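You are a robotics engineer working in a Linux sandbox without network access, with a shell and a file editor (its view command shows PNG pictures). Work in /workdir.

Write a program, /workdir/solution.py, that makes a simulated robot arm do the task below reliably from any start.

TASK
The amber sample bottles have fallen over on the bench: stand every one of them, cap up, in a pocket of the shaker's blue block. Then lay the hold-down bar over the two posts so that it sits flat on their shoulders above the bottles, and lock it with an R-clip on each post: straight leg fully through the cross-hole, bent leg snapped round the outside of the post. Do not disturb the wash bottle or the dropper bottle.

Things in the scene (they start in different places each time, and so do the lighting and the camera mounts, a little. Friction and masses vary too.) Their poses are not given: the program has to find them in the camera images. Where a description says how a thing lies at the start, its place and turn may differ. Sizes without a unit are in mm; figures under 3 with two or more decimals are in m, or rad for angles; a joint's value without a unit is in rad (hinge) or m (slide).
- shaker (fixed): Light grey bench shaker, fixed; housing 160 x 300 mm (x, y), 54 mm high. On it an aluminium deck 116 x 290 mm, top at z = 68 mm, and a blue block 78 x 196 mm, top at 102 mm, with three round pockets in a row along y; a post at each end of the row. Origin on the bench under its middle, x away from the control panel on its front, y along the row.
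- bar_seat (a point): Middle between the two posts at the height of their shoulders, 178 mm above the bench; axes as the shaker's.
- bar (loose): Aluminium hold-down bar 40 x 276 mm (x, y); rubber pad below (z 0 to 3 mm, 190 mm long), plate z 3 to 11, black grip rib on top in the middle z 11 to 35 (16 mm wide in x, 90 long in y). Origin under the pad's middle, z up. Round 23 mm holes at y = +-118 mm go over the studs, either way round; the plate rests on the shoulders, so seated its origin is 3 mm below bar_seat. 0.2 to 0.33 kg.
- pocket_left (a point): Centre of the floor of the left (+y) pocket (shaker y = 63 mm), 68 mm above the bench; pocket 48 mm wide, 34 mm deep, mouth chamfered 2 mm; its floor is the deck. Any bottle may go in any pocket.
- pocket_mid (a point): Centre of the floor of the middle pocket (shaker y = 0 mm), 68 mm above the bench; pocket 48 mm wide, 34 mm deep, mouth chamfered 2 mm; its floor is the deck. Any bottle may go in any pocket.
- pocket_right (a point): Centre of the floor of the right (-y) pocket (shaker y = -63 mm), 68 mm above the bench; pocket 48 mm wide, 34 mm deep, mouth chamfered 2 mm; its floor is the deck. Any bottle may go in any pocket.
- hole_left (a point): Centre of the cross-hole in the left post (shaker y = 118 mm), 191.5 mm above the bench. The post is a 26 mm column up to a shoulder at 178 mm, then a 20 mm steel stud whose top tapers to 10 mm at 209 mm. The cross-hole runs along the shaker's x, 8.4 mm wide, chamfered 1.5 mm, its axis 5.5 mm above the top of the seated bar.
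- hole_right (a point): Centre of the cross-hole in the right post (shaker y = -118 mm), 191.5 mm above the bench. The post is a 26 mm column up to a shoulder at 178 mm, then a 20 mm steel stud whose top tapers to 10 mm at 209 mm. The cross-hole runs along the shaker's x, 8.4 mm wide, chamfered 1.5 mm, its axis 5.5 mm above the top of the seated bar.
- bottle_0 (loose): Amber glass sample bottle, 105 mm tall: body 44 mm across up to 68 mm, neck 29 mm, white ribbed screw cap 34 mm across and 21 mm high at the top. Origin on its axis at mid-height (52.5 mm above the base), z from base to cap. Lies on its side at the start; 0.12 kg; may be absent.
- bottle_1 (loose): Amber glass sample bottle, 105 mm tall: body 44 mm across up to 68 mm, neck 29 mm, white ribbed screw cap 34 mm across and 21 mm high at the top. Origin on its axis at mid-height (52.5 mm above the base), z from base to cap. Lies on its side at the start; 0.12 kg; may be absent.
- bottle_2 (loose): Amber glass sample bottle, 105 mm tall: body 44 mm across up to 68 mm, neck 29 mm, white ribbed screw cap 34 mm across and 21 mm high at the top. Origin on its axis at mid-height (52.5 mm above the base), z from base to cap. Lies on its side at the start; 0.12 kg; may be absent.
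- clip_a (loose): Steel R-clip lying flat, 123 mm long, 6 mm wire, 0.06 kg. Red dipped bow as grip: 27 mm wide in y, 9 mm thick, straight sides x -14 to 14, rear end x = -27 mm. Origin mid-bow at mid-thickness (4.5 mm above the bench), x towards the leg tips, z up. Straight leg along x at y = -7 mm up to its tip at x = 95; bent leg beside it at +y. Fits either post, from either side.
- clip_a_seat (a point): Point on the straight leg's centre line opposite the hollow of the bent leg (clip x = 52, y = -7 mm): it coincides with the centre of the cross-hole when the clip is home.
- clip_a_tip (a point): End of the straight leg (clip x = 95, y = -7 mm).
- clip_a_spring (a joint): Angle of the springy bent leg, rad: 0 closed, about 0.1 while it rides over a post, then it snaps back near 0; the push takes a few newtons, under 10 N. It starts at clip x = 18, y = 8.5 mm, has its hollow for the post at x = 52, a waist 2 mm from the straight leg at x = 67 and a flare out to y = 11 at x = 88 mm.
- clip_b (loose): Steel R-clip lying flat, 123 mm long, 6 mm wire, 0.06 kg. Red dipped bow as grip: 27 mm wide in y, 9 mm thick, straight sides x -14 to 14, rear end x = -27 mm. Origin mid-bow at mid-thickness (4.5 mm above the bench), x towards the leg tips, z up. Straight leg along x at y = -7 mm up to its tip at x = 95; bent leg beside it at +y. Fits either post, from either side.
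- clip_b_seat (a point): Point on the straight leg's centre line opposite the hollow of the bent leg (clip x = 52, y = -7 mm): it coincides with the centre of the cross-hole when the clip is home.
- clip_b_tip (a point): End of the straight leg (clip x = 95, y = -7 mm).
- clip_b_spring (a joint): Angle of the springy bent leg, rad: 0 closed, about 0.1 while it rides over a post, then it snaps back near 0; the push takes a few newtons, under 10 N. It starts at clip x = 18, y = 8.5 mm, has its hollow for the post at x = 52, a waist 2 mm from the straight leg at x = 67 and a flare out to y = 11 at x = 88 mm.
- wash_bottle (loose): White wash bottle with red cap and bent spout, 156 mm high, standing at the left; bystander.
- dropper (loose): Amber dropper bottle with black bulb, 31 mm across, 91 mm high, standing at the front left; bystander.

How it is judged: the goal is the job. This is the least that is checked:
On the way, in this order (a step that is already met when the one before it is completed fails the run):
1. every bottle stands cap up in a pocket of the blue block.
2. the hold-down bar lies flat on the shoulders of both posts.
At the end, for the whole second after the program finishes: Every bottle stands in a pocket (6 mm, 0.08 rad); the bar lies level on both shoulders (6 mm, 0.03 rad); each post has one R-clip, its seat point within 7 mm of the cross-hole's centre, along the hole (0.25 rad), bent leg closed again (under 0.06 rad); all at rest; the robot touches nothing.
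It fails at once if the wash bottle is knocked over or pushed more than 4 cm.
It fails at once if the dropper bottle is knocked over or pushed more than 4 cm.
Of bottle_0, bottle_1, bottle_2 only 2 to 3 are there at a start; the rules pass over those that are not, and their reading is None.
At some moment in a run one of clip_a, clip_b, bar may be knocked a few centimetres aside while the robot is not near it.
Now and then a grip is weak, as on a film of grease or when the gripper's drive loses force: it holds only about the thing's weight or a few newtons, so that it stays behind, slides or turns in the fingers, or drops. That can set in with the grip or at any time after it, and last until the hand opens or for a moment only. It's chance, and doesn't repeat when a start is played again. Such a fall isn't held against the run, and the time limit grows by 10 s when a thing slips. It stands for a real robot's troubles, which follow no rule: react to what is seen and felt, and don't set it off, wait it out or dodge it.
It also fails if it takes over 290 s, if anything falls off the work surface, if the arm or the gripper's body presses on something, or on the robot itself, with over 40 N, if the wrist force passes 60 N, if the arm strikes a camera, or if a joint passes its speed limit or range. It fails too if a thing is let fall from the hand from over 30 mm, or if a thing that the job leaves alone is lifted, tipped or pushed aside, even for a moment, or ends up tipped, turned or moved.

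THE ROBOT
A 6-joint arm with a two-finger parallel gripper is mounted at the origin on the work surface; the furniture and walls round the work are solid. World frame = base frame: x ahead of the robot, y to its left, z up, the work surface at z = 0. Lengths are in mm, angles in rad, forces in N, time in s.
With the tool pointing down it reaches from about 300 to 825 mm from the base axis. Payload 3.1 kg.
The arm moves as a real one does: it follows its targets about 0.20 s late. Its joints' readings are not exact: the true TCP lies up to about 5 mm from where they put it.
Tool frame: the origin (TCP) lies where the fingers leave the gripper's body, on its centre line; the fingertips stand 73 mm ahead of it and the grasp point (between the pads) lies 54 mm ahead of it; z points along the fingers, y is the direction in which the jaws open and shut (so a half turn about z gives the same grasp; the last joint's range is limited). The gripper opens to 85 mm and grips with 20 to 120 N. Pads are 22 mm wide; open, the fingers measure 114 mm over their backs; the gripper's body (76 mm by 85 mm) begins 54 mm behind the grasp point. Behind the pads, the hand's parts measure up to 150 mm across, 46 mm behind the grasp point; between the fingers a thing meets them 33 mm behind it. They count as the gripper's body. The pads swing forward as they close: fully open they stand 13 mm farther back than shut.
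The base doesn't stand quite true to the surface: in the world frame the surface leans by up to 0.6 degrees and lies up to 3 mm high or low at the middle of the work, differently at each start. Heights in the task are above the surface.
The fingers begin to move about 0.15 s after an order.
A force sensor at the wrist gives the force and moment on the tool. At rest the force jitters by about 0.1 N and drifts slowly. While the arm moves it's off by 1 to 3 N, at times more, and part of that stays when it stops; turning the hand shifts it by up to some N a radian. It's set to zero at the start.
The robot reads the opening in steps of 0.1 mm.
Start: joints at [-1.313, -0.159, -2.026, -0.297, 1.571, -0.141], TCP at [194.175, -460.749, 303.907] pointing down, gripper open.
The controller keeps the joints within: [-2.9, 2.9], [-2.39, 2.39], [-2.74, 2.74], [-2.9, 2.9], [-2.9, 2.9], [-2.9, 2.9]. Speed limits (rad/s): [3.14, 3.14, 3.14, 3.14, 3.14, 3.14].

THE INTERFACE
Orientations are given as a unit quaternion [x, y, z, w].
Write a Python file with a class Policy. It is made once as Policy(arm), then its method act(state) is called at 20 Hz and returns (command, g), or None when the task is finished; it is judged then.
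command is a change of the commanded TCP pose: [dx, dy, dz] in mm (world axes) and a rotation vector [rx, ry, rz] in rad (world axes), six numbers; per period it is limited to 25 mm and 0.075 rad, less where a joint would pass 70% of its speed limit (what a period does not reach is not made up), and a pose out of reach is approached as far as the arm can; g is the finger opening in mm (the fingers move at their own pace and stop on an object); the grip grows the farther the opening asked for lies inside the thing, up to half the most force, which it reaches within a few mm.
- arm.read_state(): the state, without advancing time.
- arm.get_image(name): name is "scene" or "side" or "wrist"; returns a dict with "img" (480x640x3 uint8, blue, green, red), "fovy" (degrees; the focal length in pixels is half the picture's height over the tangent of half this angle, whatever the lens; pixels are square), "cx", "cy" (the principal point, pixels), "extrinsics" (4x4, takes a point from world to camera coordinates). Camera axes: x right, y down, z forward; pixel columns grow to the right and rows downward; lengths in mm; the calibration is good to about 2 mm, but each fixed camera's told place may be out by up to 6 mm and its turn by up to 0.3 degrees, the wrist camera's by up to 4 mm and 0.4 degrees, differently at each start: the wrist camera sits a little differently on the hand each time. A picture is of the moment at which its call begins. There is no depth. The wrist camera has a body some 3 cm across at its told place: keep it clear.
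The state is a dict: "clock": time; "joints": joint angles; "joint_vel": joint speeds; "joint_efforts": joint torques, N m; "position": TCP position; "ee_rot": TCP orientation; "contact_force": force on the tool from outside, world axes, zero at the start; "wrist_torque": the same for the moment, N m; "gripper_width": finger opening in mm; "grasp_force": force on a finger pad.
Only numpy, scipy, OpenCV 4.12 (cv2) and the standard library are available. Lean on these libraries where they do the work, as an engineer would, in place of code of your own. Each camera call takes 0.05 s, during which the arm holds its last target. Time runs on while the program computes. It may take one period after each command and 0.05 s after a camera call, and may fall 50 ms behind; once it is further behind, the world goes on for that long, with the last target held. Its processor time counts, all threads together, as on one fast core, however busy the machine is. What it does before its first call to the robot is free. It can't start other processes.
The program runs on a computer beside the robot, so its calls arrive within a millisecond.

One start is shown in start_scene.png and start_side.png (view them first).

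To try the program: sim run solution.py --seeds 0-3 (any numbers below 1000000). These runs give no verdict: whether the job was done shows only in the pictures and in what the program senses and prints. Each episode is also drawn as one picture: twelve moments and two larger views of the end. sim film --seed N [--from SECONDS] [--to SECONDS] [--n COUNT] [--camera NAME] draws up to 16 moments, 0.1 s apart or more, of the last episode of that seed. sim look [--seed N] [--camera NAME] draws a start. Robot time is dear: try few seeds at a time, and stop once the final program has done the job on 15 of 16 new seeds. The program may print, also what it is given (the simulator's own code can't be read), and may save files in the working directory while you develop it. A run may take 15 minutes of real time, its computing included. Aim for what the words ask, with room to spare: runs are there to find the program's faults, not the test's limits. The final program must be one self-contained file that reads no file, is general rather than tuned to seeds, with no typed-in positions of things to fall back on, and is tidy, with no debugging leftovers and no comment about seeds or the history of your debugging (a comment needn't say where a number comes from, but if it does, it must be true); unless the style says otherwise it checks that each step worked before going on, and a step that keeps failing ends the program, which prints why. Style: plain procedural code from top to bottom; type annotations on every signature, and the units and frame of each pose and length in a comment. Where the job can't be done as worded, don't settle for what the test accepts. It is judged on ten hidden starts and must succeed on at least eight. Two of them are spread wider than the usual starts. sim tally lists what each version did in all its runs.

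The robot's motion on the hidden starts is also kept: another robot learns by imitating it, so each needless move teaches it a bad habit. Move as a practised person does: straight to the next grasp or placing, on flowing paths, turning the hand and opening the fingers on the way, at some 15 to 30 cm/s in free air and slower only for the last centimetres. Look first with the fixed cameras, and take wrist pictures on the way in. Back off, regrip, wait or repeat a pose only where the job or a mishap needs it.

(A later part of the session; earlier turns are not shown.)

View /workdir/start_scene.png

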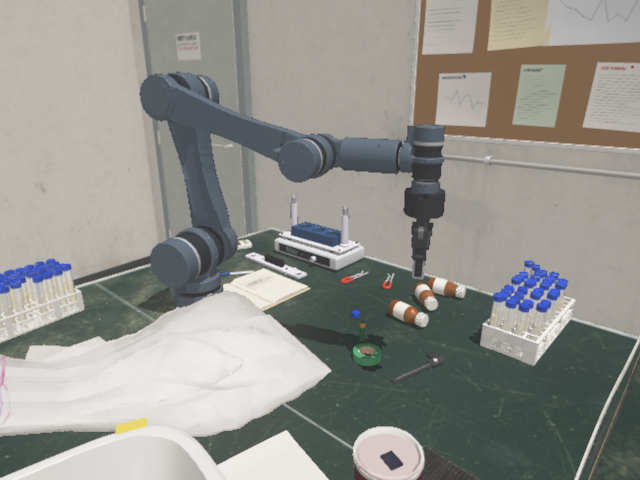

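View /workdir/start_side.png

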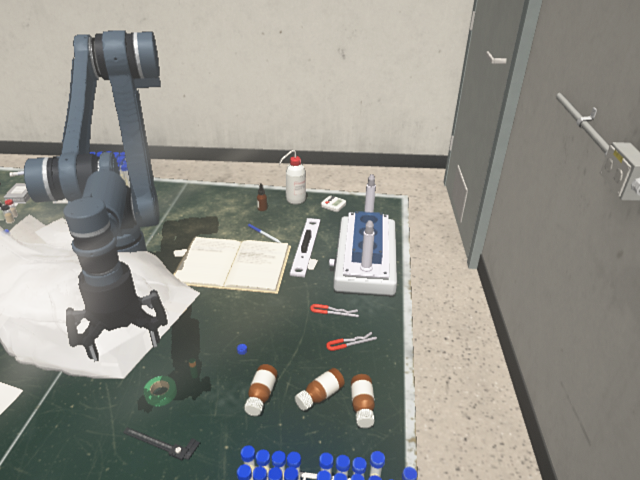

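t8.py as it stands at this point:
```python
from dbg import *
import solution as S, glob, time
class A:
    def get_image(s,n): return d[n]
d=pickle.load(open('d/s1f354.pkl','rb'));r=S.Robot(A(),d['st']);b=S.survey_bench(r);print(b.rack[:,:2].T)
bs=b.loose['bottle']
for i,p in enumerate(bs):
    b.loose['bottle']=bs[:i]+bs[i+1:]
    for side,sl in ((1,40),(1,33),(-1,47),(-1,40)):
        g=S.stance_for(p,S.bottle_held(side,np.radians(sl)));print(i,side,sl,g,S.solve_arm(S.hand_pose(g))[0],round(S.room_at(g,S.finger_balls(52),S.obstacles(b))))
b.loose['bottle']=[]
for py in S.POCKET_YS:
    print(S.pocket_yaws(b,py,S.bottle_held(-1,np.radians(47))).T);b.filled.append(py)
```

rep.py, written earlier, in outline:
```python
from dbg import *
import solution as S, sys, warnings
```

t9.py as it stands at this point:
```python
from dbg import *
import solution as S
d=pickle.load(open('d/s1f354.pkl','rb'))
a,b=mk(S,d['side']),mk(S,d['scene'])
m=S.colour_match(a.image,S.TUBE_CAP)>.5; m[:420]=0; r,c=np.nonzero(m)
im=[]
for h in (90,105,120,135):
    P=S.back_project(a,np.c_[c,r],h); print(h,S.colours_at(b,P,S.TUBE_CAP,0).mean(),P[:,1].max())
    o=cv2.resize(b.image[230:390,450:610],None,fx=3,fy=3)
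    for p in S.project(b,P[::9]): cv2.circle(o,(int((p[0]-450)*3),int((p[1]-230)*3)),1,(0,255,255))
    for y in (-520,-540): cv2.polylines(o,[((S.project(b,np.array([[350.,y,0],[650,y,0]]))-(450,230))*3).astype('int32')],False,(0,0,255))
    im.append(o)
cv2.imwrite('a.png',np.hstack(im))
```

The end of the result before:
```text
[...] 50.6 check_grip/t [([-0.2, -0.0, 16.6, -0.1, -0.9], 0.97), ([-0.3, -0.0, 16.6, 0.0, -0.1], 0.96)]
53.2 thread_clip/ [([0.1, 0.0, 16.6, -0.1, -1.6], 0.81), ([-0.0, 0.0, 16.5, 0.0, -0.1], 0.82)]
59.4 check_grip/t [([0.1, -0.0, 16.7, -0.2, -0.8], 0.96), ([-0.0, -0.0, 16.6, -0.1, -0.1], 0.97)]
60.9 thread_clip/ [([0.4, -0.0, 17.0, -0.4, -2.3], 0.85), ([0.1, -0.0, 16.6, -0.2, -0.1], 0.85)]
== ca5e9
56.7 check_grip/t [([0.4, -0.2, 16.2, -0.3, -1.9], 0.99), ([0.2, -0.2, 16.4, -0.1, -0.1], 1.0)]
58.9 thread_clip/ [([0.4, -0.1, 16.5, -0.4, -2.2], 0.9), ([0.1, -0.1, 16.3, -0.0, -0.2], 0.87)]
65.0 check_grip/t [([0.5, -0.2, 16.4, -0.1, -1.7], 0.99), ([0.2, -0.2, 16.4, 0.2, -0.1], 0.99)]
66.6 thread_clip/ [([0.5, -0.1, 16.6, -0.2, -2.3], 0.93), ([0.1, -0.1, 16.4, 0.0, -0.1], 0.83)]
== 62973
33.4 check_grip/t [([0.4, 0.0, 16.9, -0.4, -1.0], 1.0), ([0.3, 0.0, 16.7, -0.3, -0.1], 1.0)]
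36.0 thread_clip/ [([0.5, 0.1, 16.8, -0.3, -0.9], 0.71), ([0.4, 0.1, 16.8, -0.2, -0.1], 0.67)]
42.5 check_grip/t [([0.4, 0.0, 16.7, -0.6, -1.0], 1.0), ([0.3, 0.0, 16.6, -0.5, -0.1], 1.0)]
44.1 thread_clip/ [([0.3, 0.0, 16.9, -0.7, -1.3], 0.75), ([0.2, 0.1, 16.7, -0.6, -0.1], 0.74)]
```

```bash
cd /workdir && python3 rep.py 62973 fi 16.5 24 | grep -v find_held_bottle | cut -c1-170| head -40
```

View /workdir/a.png

```text
18.80 v14 pocket stands_in/stand_bottle/place_o q=0.44 [607.8 160.5  66.7  -4.    0.    0.2] d [ 0.5  0.3 -0.8  0.   0.1  0.1]
22.65 v16 pocket stands_in/note_placed/find_aga q=0.14 [611.1 223.2  67.6  -4.   -0.3   0.3] d [-0.5  0.1 -0.  -0.  -0.2  0.2]
22.65 v16 pocket stands_in/note_placed/find_aga q=0.85 [606.1 160.4  67.6  -4.    0.3   0.4] d [-1.2 -0.   0.1  0.   0.3  0.3]
```

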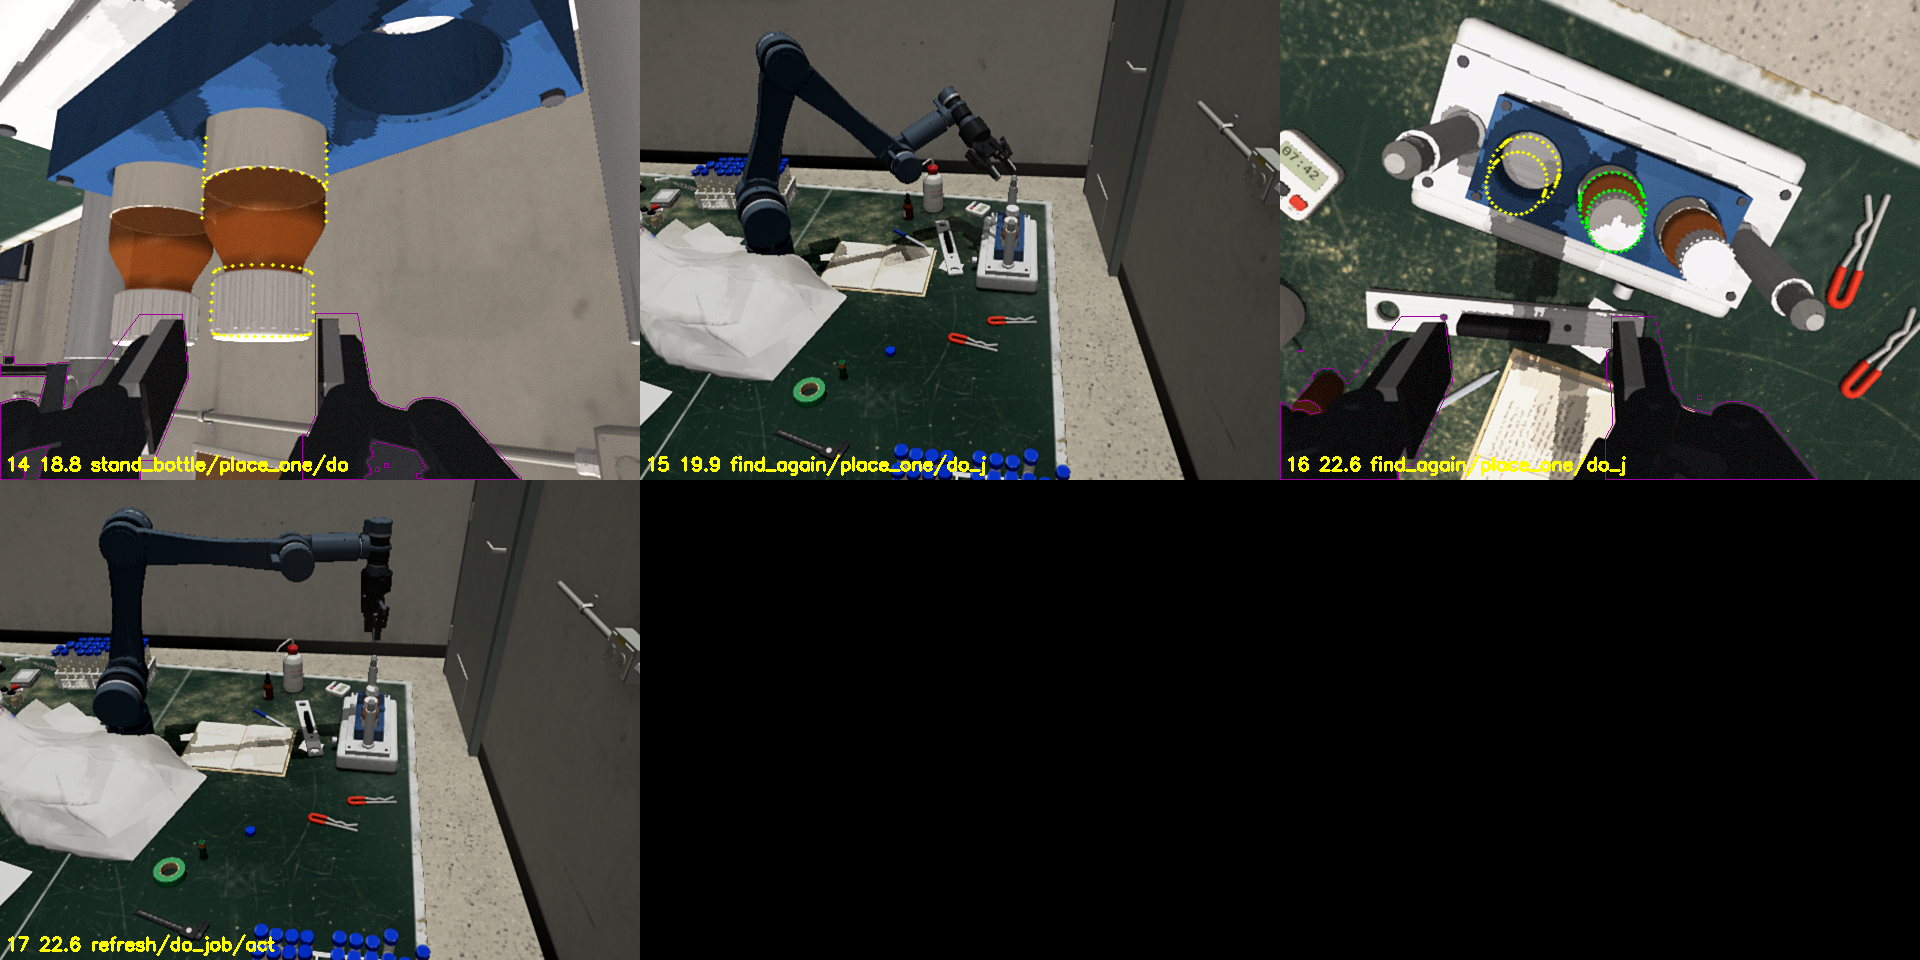

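```bash
cd /workdir && cat > t8.py <<'E'
import pickle,glob,numpy as np,collections
o=collections.defaultdict(list)
for f in sorted(glob.glob('d/r*.pkl')):
    L=pickle.load(open(f,'rb'))
    for x in L['fits']:
        if 'find_held' in x[2] and 'OVERLAP' not in x[2]: continue
        o[(x[1][:6],x[2].split('/')[0],L['views'][x[0]][1])].append(round(x[5],2))
for k,v in sorted(o.items()): print(k,sorted(v) if len(v)<60 else np.percentile(v,[0,3,10,25,50,75,100]).round(2))
E
python3 t8.py; python3 rep.py f8180 fi 26 33 | cut -c1-170| head -40
```

View /workdir/a.png

```text
('<lambd', 'measure_mount', 'wrist') [0.03, 0.2, 0.33, 0.33, 0.34, 0.34, 0.36, 0.54, 0.84, 0.86, 0.89, 0.89, 0.9, 0.9, 0.9, 0.9, 0.91, 0.91, 0.91, 0.94, 0.94, 0.96, 0.97, 0.97, 0.97, 0.99, 0.99, 0.99, 0.99, 0.99, 0.99, 0.99]
('bar_ou', 'lies_on_posts', 'wrist') [0.71, 0.73, 0.76, 0.78, 0.79, 0.8, 0.82, 0.82]
('bar_ou', 'pick_up', 'wrist') [0.87, 0.9, 0.9, 0.91, 0.91, 0.94, 0.95, 0.95, 0.95, 0.96]
('bar_ou', 'sight_loose', 'wrist') [0.09, 0.09, 0.1, 0.1, 0.48, 0.9, 0.91, 0.93, 0.94, 0.96, 0.99]
('bar_ou', 'survey', 'side') [0.04, 0.05, 0.06, 0.06, 0.07, 0.07, 0.08, 0.09, 0.09, 0.09, 0.1, 0.1, 0.1, 0.1, 0.1, 0.11, 0.12, 0.12, 0.12, 0.13, 0.14, 0.19, 0.2, 0.21, 0.22, 0.22, 0.22, 0.22, 0.22, 0.23, 0.23, 0.24, 0.24, 0.24, 0.24, 0.24, 0.24, 0.24, 0.24, 0.26, 0.28, 0.28, 0.28, 0.28, 0.29, 0.33, 0.34, 0.34, 0.39, 0.82, 0.84, 0.85, 0.85, 0.87, 0.88, 0.88, 0.89, 0.93]
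('bottle', 'OVERLAP held', 'wrist') [0.22 0.71 0.78 0.88 0.9  0.91 0.96]
('bottle', 'pick_up', 'wrist') [0.65, 0.72, 0.74, 0.76, 0.76, 0.76, 0.76, 0.76, 0.76, 0.77, 0.77, 0.77, 0.78, 0.78, 0.78, 0.78, 0.78, 0.78, 0.78, 0.78, 0.78, 0.79, 0.79, 0.79, 0.79, 0.79, 0.79, 0.8, 0.8, 0.8, 0.81, 0.81, 0.81, 0.81]
('bottle', 'sight_loose', 'wrist') [0.61, 0.66, 0.68, 0.7, 0.72, 0.74, 0.74, 0.75, 0.76, 0.76, 0.77, 0.77, 0.78, 0.78, 0.79, 0.8, 0.8, 0.81, 0.81, 0.81]
('bottle', 'stands_in', 'wrist') [0.54, 0.57, 0.65, 0.67, 0.75]
('bottle', 'survey', 'side') [0.77, 0.78, 0.78, 0.78, 0.79, 0.79, 0.79, 0.79, 0.79, 0.8, 0.82, 0.83, 0.83, 0.83, 0.83, 0.83, 0.84, 0.84, 0.84, 0.85, 0.85, 0.85, 0.85, 0.85, 0.85, 0.86, 0.86, 0.87, 0.87, 0.87, 0.87, 0.87, 0.87, 0.87, 0.88, 0.88, 0.88, 0.88, 0.88]
('clip_o', 'find_in_post', 'wrist') [0.02, 0.03, 0.04, 0.05, 0.05, 0.06, 0.06, 0.07, 0.07, 0.07, 0.07, 0.09, 0.1, 0.11, 0.15, 0.22, 0.24, 0.25, 0.28, 0.31, 0.31, 0.64, 0.65, 0.65, 0.65, 0.66, 0.67, 0.72, 0.74, 0.76, 0.76, 0.82, 0.82, 0.83, 0.83, 0.84, 0.86]
('clip_o', 'pick_up', 'wrist') [0.55, 0.58, 0.6, 0.61, 0.97, 0.98, 0.98, 0.98, 0.99, 0.99, 0.99, 0.99, 1.0, 1.0, 1.0, 1.0, 1.0, 1.0, 1.0, 1.0, 1.0, 1.0, 1.0, 1.0, 1.0]
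('clip_o', 'sight_loose', 'wrist') [0.33, 0.44, 0.45, 0.47, 0.53, 0.54, 0.54, 0.55, 0.55, 0.57, 0.57, 0.6, 0.61, 0.92, 0.97, 0.98, 0.99, 0.99, 0.99, 1.0, 1.0, 1.0, 1.0, 1.0, 1.0, 1.0]
('clip_o', 'survey', 'side') [0.12 0.12 0.15 0.22 0.59 0.62 0.69]
('pocket', 'stands_in', 'wrist') [0.14, 0.44, 0.61, 0.62, 0.63, 0.64, 0.64, 0.64, 0.64, 0.65, 0.65, 0.65, 0.67, 0.67, 0.68, 0.7, 0.71, 0.85]
('shaker', 'measure_shaker', 'wrist') [0.   0.24 0.84 0.9  0.93 1.   1.  ]
('shaker', 'survey', 'side') [0.71, 0.72, 0.73, 0.74, 0.74, 0.75, 0.78, 0.81, 0.81]
26.93 v21 pocket stands_in/stand_bottle/place_o q=0.71 [590.   57.8  64.8  -5.9  -0.1   0.4] d [ 0.3  0.1  0.6 -0.   0.   0.2]
28.58 v22 bar_ou sight_loose/pick_up/lay_bar q=0.48 [430.3 118.5  -1.1 177.8  -0.1  -0. ] d [ 1.   1.5 -1.1  0.9 -0.1 -0. ]
28.58 v22 bar_ou sight_loose/pick_up/lay_bar q=0.10 [491.4 172.8   1.2 142.6  -0.   -0. ] d [ 2.4  4.4  1.2  0.2 -0.  -0. ]
28.58 v22 bar_ou sight_loose/pick_up/lay_bar q=0.10 [391.8 223.3  -0.1 161.2   0.    0. ] d [ 1.7 -0.9 -0.1 -1.1  0.   0. ]
28.93 v23 bar_ou sight_loose/pick_up/lay_bar q=0.09 [492.8 157.2  -1.  136.3  -0.    0. ] d [ 0.9 -0.1 -1.  -0.1 -0.   0. ]
28.93 v23 bar_ou sight_loose/pick_up/lay_bar q=0.09 [404.5 228.6   2.2 154.3   0.    0. ] d [ 2.8 -3.4  2.2  1.   0.   0. ]
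30.38 v25 bar_ou sight_loose/pick_up/lay_bar q=0.90 [432.6 165.7  -1.5 177.9   0.2  -0.2] d [ 2.8 -3.3 -1.5 -0.6  0.2 -0.2]
30.58 v26 bar_ou pick_up/lay_bar/place_one q=0.94 [432.4 165.6  -2.3 177.8   0.2  -0.2] d [ 0.1  0.2 -0.9 -0.   0.  -0. ]
32.23 v27 bar_ou find_held/measure_held/check_g q=0.97 [   0.1    0.2   33.2   90.     0.1 -179.9] d [-0.4 -0.1  0.5 -0.  -0.   0.1]
32.23 v27 bar_ou find_held/measure_held/check_g q=0.97 [   0.1    0.2   33.2   90.     0.1 -179.9] d [-0.4 -0.1  0.5 -0.  -0.   0. ]
```

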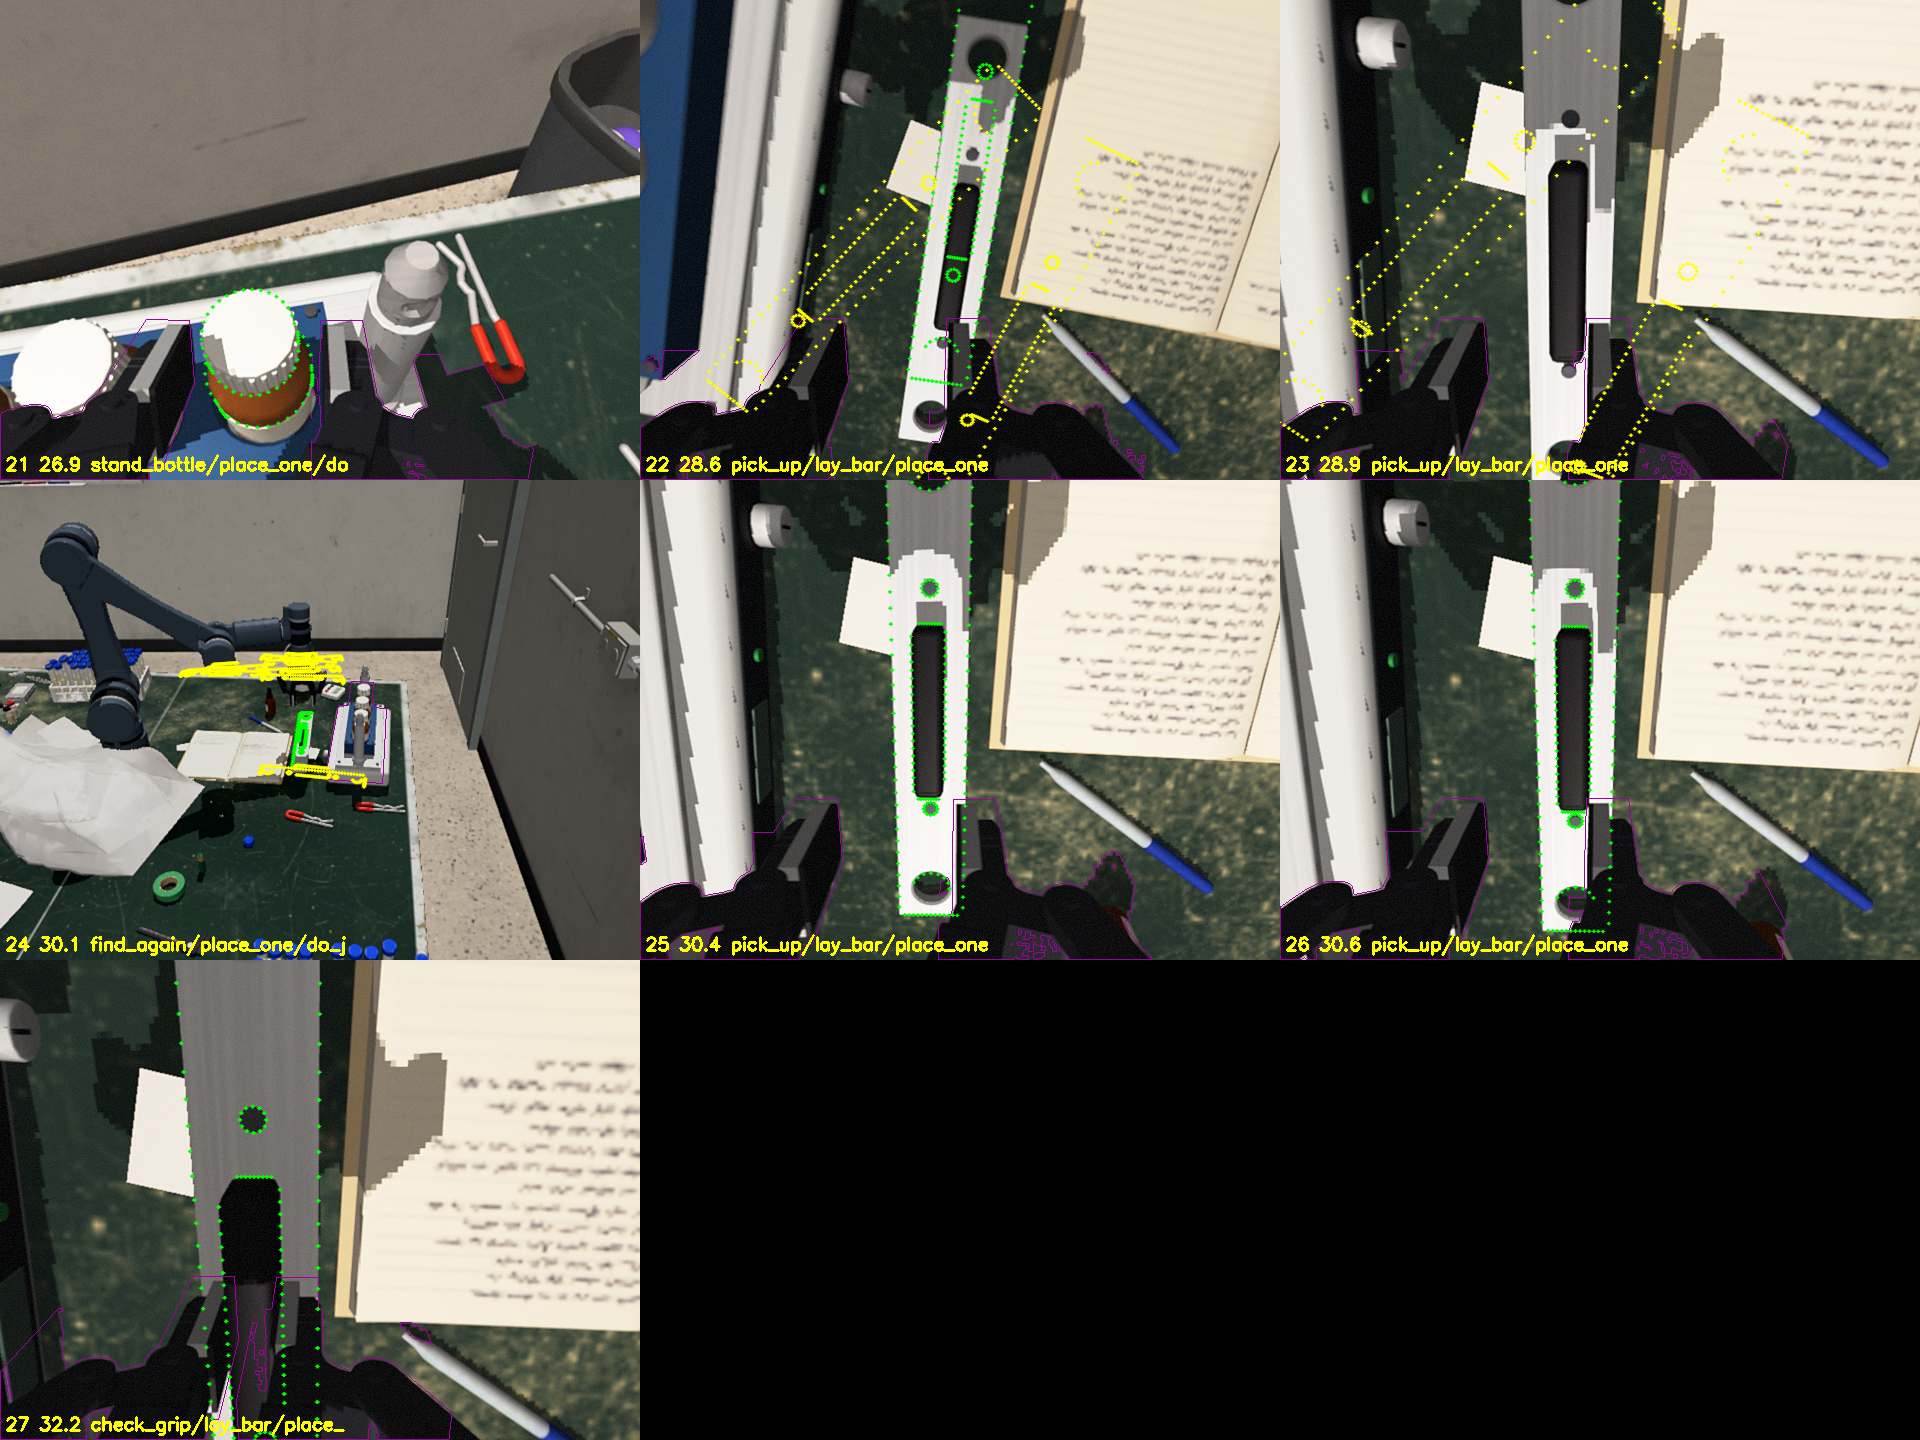

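```bash
cd /workdir && cat > t9.py <<'E'
import sys; sys.argv=['x','f8180']
from rep import *
def VV(i):
    v=V(i);fs=[f for f in L['fits'] if f[0]==i]; v.hidden=np.unpackbits(fs[-1][6]).reshape(480,640); return v
print([ (f[0],show(f[4]).round(1),round(f[5],2)) for f in L['fits'] if f[1]=='bar_outline' and f[5]>.7 and 'survey' in f[2]])
true=[f[4] for f in L['fits'] if f[0]==25][0]
for i in (22,23,25):
    v=VV(i);print(i,[round(float(S.colours_at(v,S.carry_points(true,p[None,:3]),int(p[3]),.6)[0]),1) for p in S.BAR.probes])
import glob
for f in sorted(glob.glob('d/r*.pkl')):
    M=pickle.load(open(f,'rb'))
    print(f,[(x[0],round(M['views'][x[0]][0],1),x[1][:5],x[2][:28],round(x[5],2)) for x in M['fits'] if (x[1]=='clip_outline' and x[2].startswith('pick_up') and x[5]<.9) or (x[2].startswith('measure_sh') and x[5]<.8) or ('OVERLAP' in x[2] and x[5]<.72)])
E
python3 t9.py
```

```text
[(1, array([437.2, 174. ,   0. ,  -1.6,  -0. ,   0. ]), 0.93), (24, array([437.3, 174.4,   0. ,  -1.6,  -0. ,   0. ]), 0.89)]
22 [1.0, 1.0, 0.6, 0.6, 0.7, 1.0, 1.0, 1.0, 1.0, 1.0, 1.0, 1.0, 1.0, 0.6, 1.0, 0.7, 1.0, 1.0, 0.6, 1.0, 1.0, 1.0, 1.0, 0.6, 0.7, 0.0, 1.0]
23 [0.9, 1.0, 0.6, 0.6, 1.0, 1.0, 1.0, 1.0, 1.0, 1.0, 1.0, 1.0, 1.0, 0.9, 1.0, 0.6, 0.6, 1.0, 0.6, 1.0, 1.0, 0.2, 1.0, 0.6, 0.7, 0.0, 1.0]
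25 [0.9, 1.0, 0.6, 0.6, 0.9, 1.0, 1.0, 1.0, 1.0, 1.0, 1.0, 1.0, 1.0, 0.9, 1.0, 0.6, 1.0, 1.0, 1.0, 1.0, 1.0, 0.6, 1.0, 0.6, 0.4, 0.0, 1.0]
d/r09742.pkl [(4, 3.7, 'bottl', 'OVERLAP held', np.float64(0.72)), (10, 13.2, 'bottl', 'OVERLAP held', np.float64(0.22)), (22, 28.3, 'shake', 'measure_shaker/look/stand_bo', 0.0), (25, 36.5, 'bottl', 'OVERLAP held', np.float64(0.72)), (27, 38.8, 'shake', 'measure_shaker/look/stand_bo', 0.0), (34, 49.3, 'clip_', 'pick_up/lock_post/fetch_and_', 0.61), (40, 58.0, 'clip_', 'pick_up/lock_post/fetch_and_', 0.6)]
d/r1c637.pkl [(19, 26.7, 'clip_', 'pick_up/lock_post/fetch_and_', 0.58), (22, 30.5, 'shake', 'measure_shaker/lock_post/fet', 0.6), (23, 31.3, 'shake', 'measure_shaker/lock_post/fet', 0.74), (25, 35.8, 'clip_', 'pick_up/lock_post/fetch_and_', 0.55), (28, 38.3, 'shake', 'measure_shaker/lock_post/fet', 0.0)]
d/r36ac0.pkl [(4, 3.9, 'bottl', 'OVERLAP held', np.float64(0.67))]
d/r3801b.pkl [(18, 25.4, 'bottl', 'OVERLAP held', np.float64(0.71))]
d/r3d173.pkl [(8, 9.8, 'shake', 'measure_shaker/sight_pocket/', 0.68)]
d/r62973.pkl []
d/rca5e9.pkl []
d/rf8180.pkl []
```

```bash
cd /workdir && python3 - <<'E'
import pickle,glob,numpy as np
for f in sorted(glob.glob('d/r*.pkl')):
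    L=pickle.load(open(f,'rb'));o=[];t0=None;n=0
    for (s,*_),g in zip(L['st'],L['grip']):
        if g and t0 is None: t0=s['clock'];p0=s['position'];w=False;n+=1
        if not g: t0=None
        if g and not w and s['grasp_force']<45: w=True;o.append((g[0],round(s['clock'],1),round(s['clock']-t0,2),(s['position']-p0).round().tolist()))
    print(f,n,o)
    print('   ',[(round(L['views'][x[0]][0]),x[4][:2,3].round().astype(int).tolist(),round(x[5],2)) for x in L['fits'] if x[1]=='clip_outline' and x[2].startswith('survey')])
E
python3 rep.py ca5e9 i 19 36
```

View /workdir/a.png

```text
d/r09742.pkl 8 [('bottle', 12.9, 0.25, [-2.0, 2.0, 1.0])]
    [(0, [583, -136], 0.62), (0, [442, -54], 0.57)]
d/r1c637.pkl 5 []
    [(0, [423, -113], 0.59), (0, [614, -99], 0.64)]
d/r36ac0.pkl 7 [('clip', 40.0, 0.2, [-0.0, 0.0, -0.0])]
    [(0, [572, -84], 0.55), (0, [485, -139], 0.61), (37, [572, -84], 0.57), (37, [484, -139], 0.63), (56, [485, -139], 0.63)]
d/r3801b.pkl 6 [('clip', 40.9, 0.4, [-2.0, 2.0, 19.0])]
    [(0, [603, -113], 0.63), (0, [458, -76], 0.65), (38, [603, -113], 0.65), (38, [458, -76], 0.64), (50, [581, 588], 0.13), (50, [458, -76], 0.64), (50, [566, 588], 0.13), (54, [595, 586], 0.25), (54, [458, -76], 0.61), (54, [594, 578], 0.3), (57, [595, 586], 0.28), (57, [458, -76], 0.64), (59, [595, 586], 0.28), (59, [458, -76], 0.64), (61, [595, 586], 0.28), (61, [458, -76], 0.64), (62, [595, 586], 0.28), (62, [458, -76], 0.64)]
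d/r3d173.pkl 6 [('bottle', 3.5, 0.2, [-0.0, 0.0, -0.0]), ('clip', 32.2, 0.2, [-0.0, 0.0, -0.0])]
    [(0, [585, -147], 0.59), (0, [431, -141], 0.61), (29, [585, -147], 0.61), (29, [431, -141], 0.6), (49, [561, 551], 0.31), (49, [431, -141], 0.6), (49, [526, 550], 0.12), (52, [556, 546], 0.21), (52, [431, -141], 0.61), (54, [555, 546], 0.21), (54, [431, -141], 0.6), (55, [556, 546], 0.22), (55, [431, -141], 0.6), (57, [556, 546], 0.22), (57, [431, -141], 0.61), (59, [556, 546], 0.22), (59, [431, -142], 0.61)]
d/r62973.pkl 5 []
    [(0, [574, -94], 0.6), (0, [481, -166], 0.65), (30, [574, -95], 0.61), (30, [481, -167], 0.69), (39, [481, -167], 0.68)]
d/rca5e9.pkl 9 [('bottle', 21.9, 0.2, [-0.0, 0.0, -0.0]), ('bottle', 28.1, 0.25, [-2.0, 2.0, 1.0])]
    [(0, [585, -123], 0.64), (0, [462, -94], 0.63), (53, [468, -55], 0.56), (53, [585, -123], 0.62), (61, [585, -123], 0.62), (61, [574, 580], 0.24), (61, [562, 577], 0.17)]
d/rf8180.pkl 6 [('bottle', 5.9, 2.55, [-77.0, 477.0, 195.0]), ('clip', 39.2, 0.2, [-0.0, 0.0, -0.0])]
    [(0, [436, -130], 0.56), (0, [606, -97], 0.58), (36, [607, -97], 0.59), (36, [436, -131], 0.62), (47, [569, 594], 0.18), (47, [437, -130], 0.61), (47, [544, 588], 0.13), (50, [568, 593], 0.18), (50, [437, -130], 0.58), (50, [543, 588], 0.12), (52, [568, 593], 0.18), (52, [436, -130], 0.61), (52, [543, 588], 0.12), (54, [568, 593], 0.18), (54, [437, -130], 0.59), (54, [543, 587], 0.12), (56, [568, 593], 0.18), (56, [437, -130], 0.61), (56, [543, 587], 0.12), (57, [570, 592], 0.2), (57, [437, -130], 0.61)]
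```

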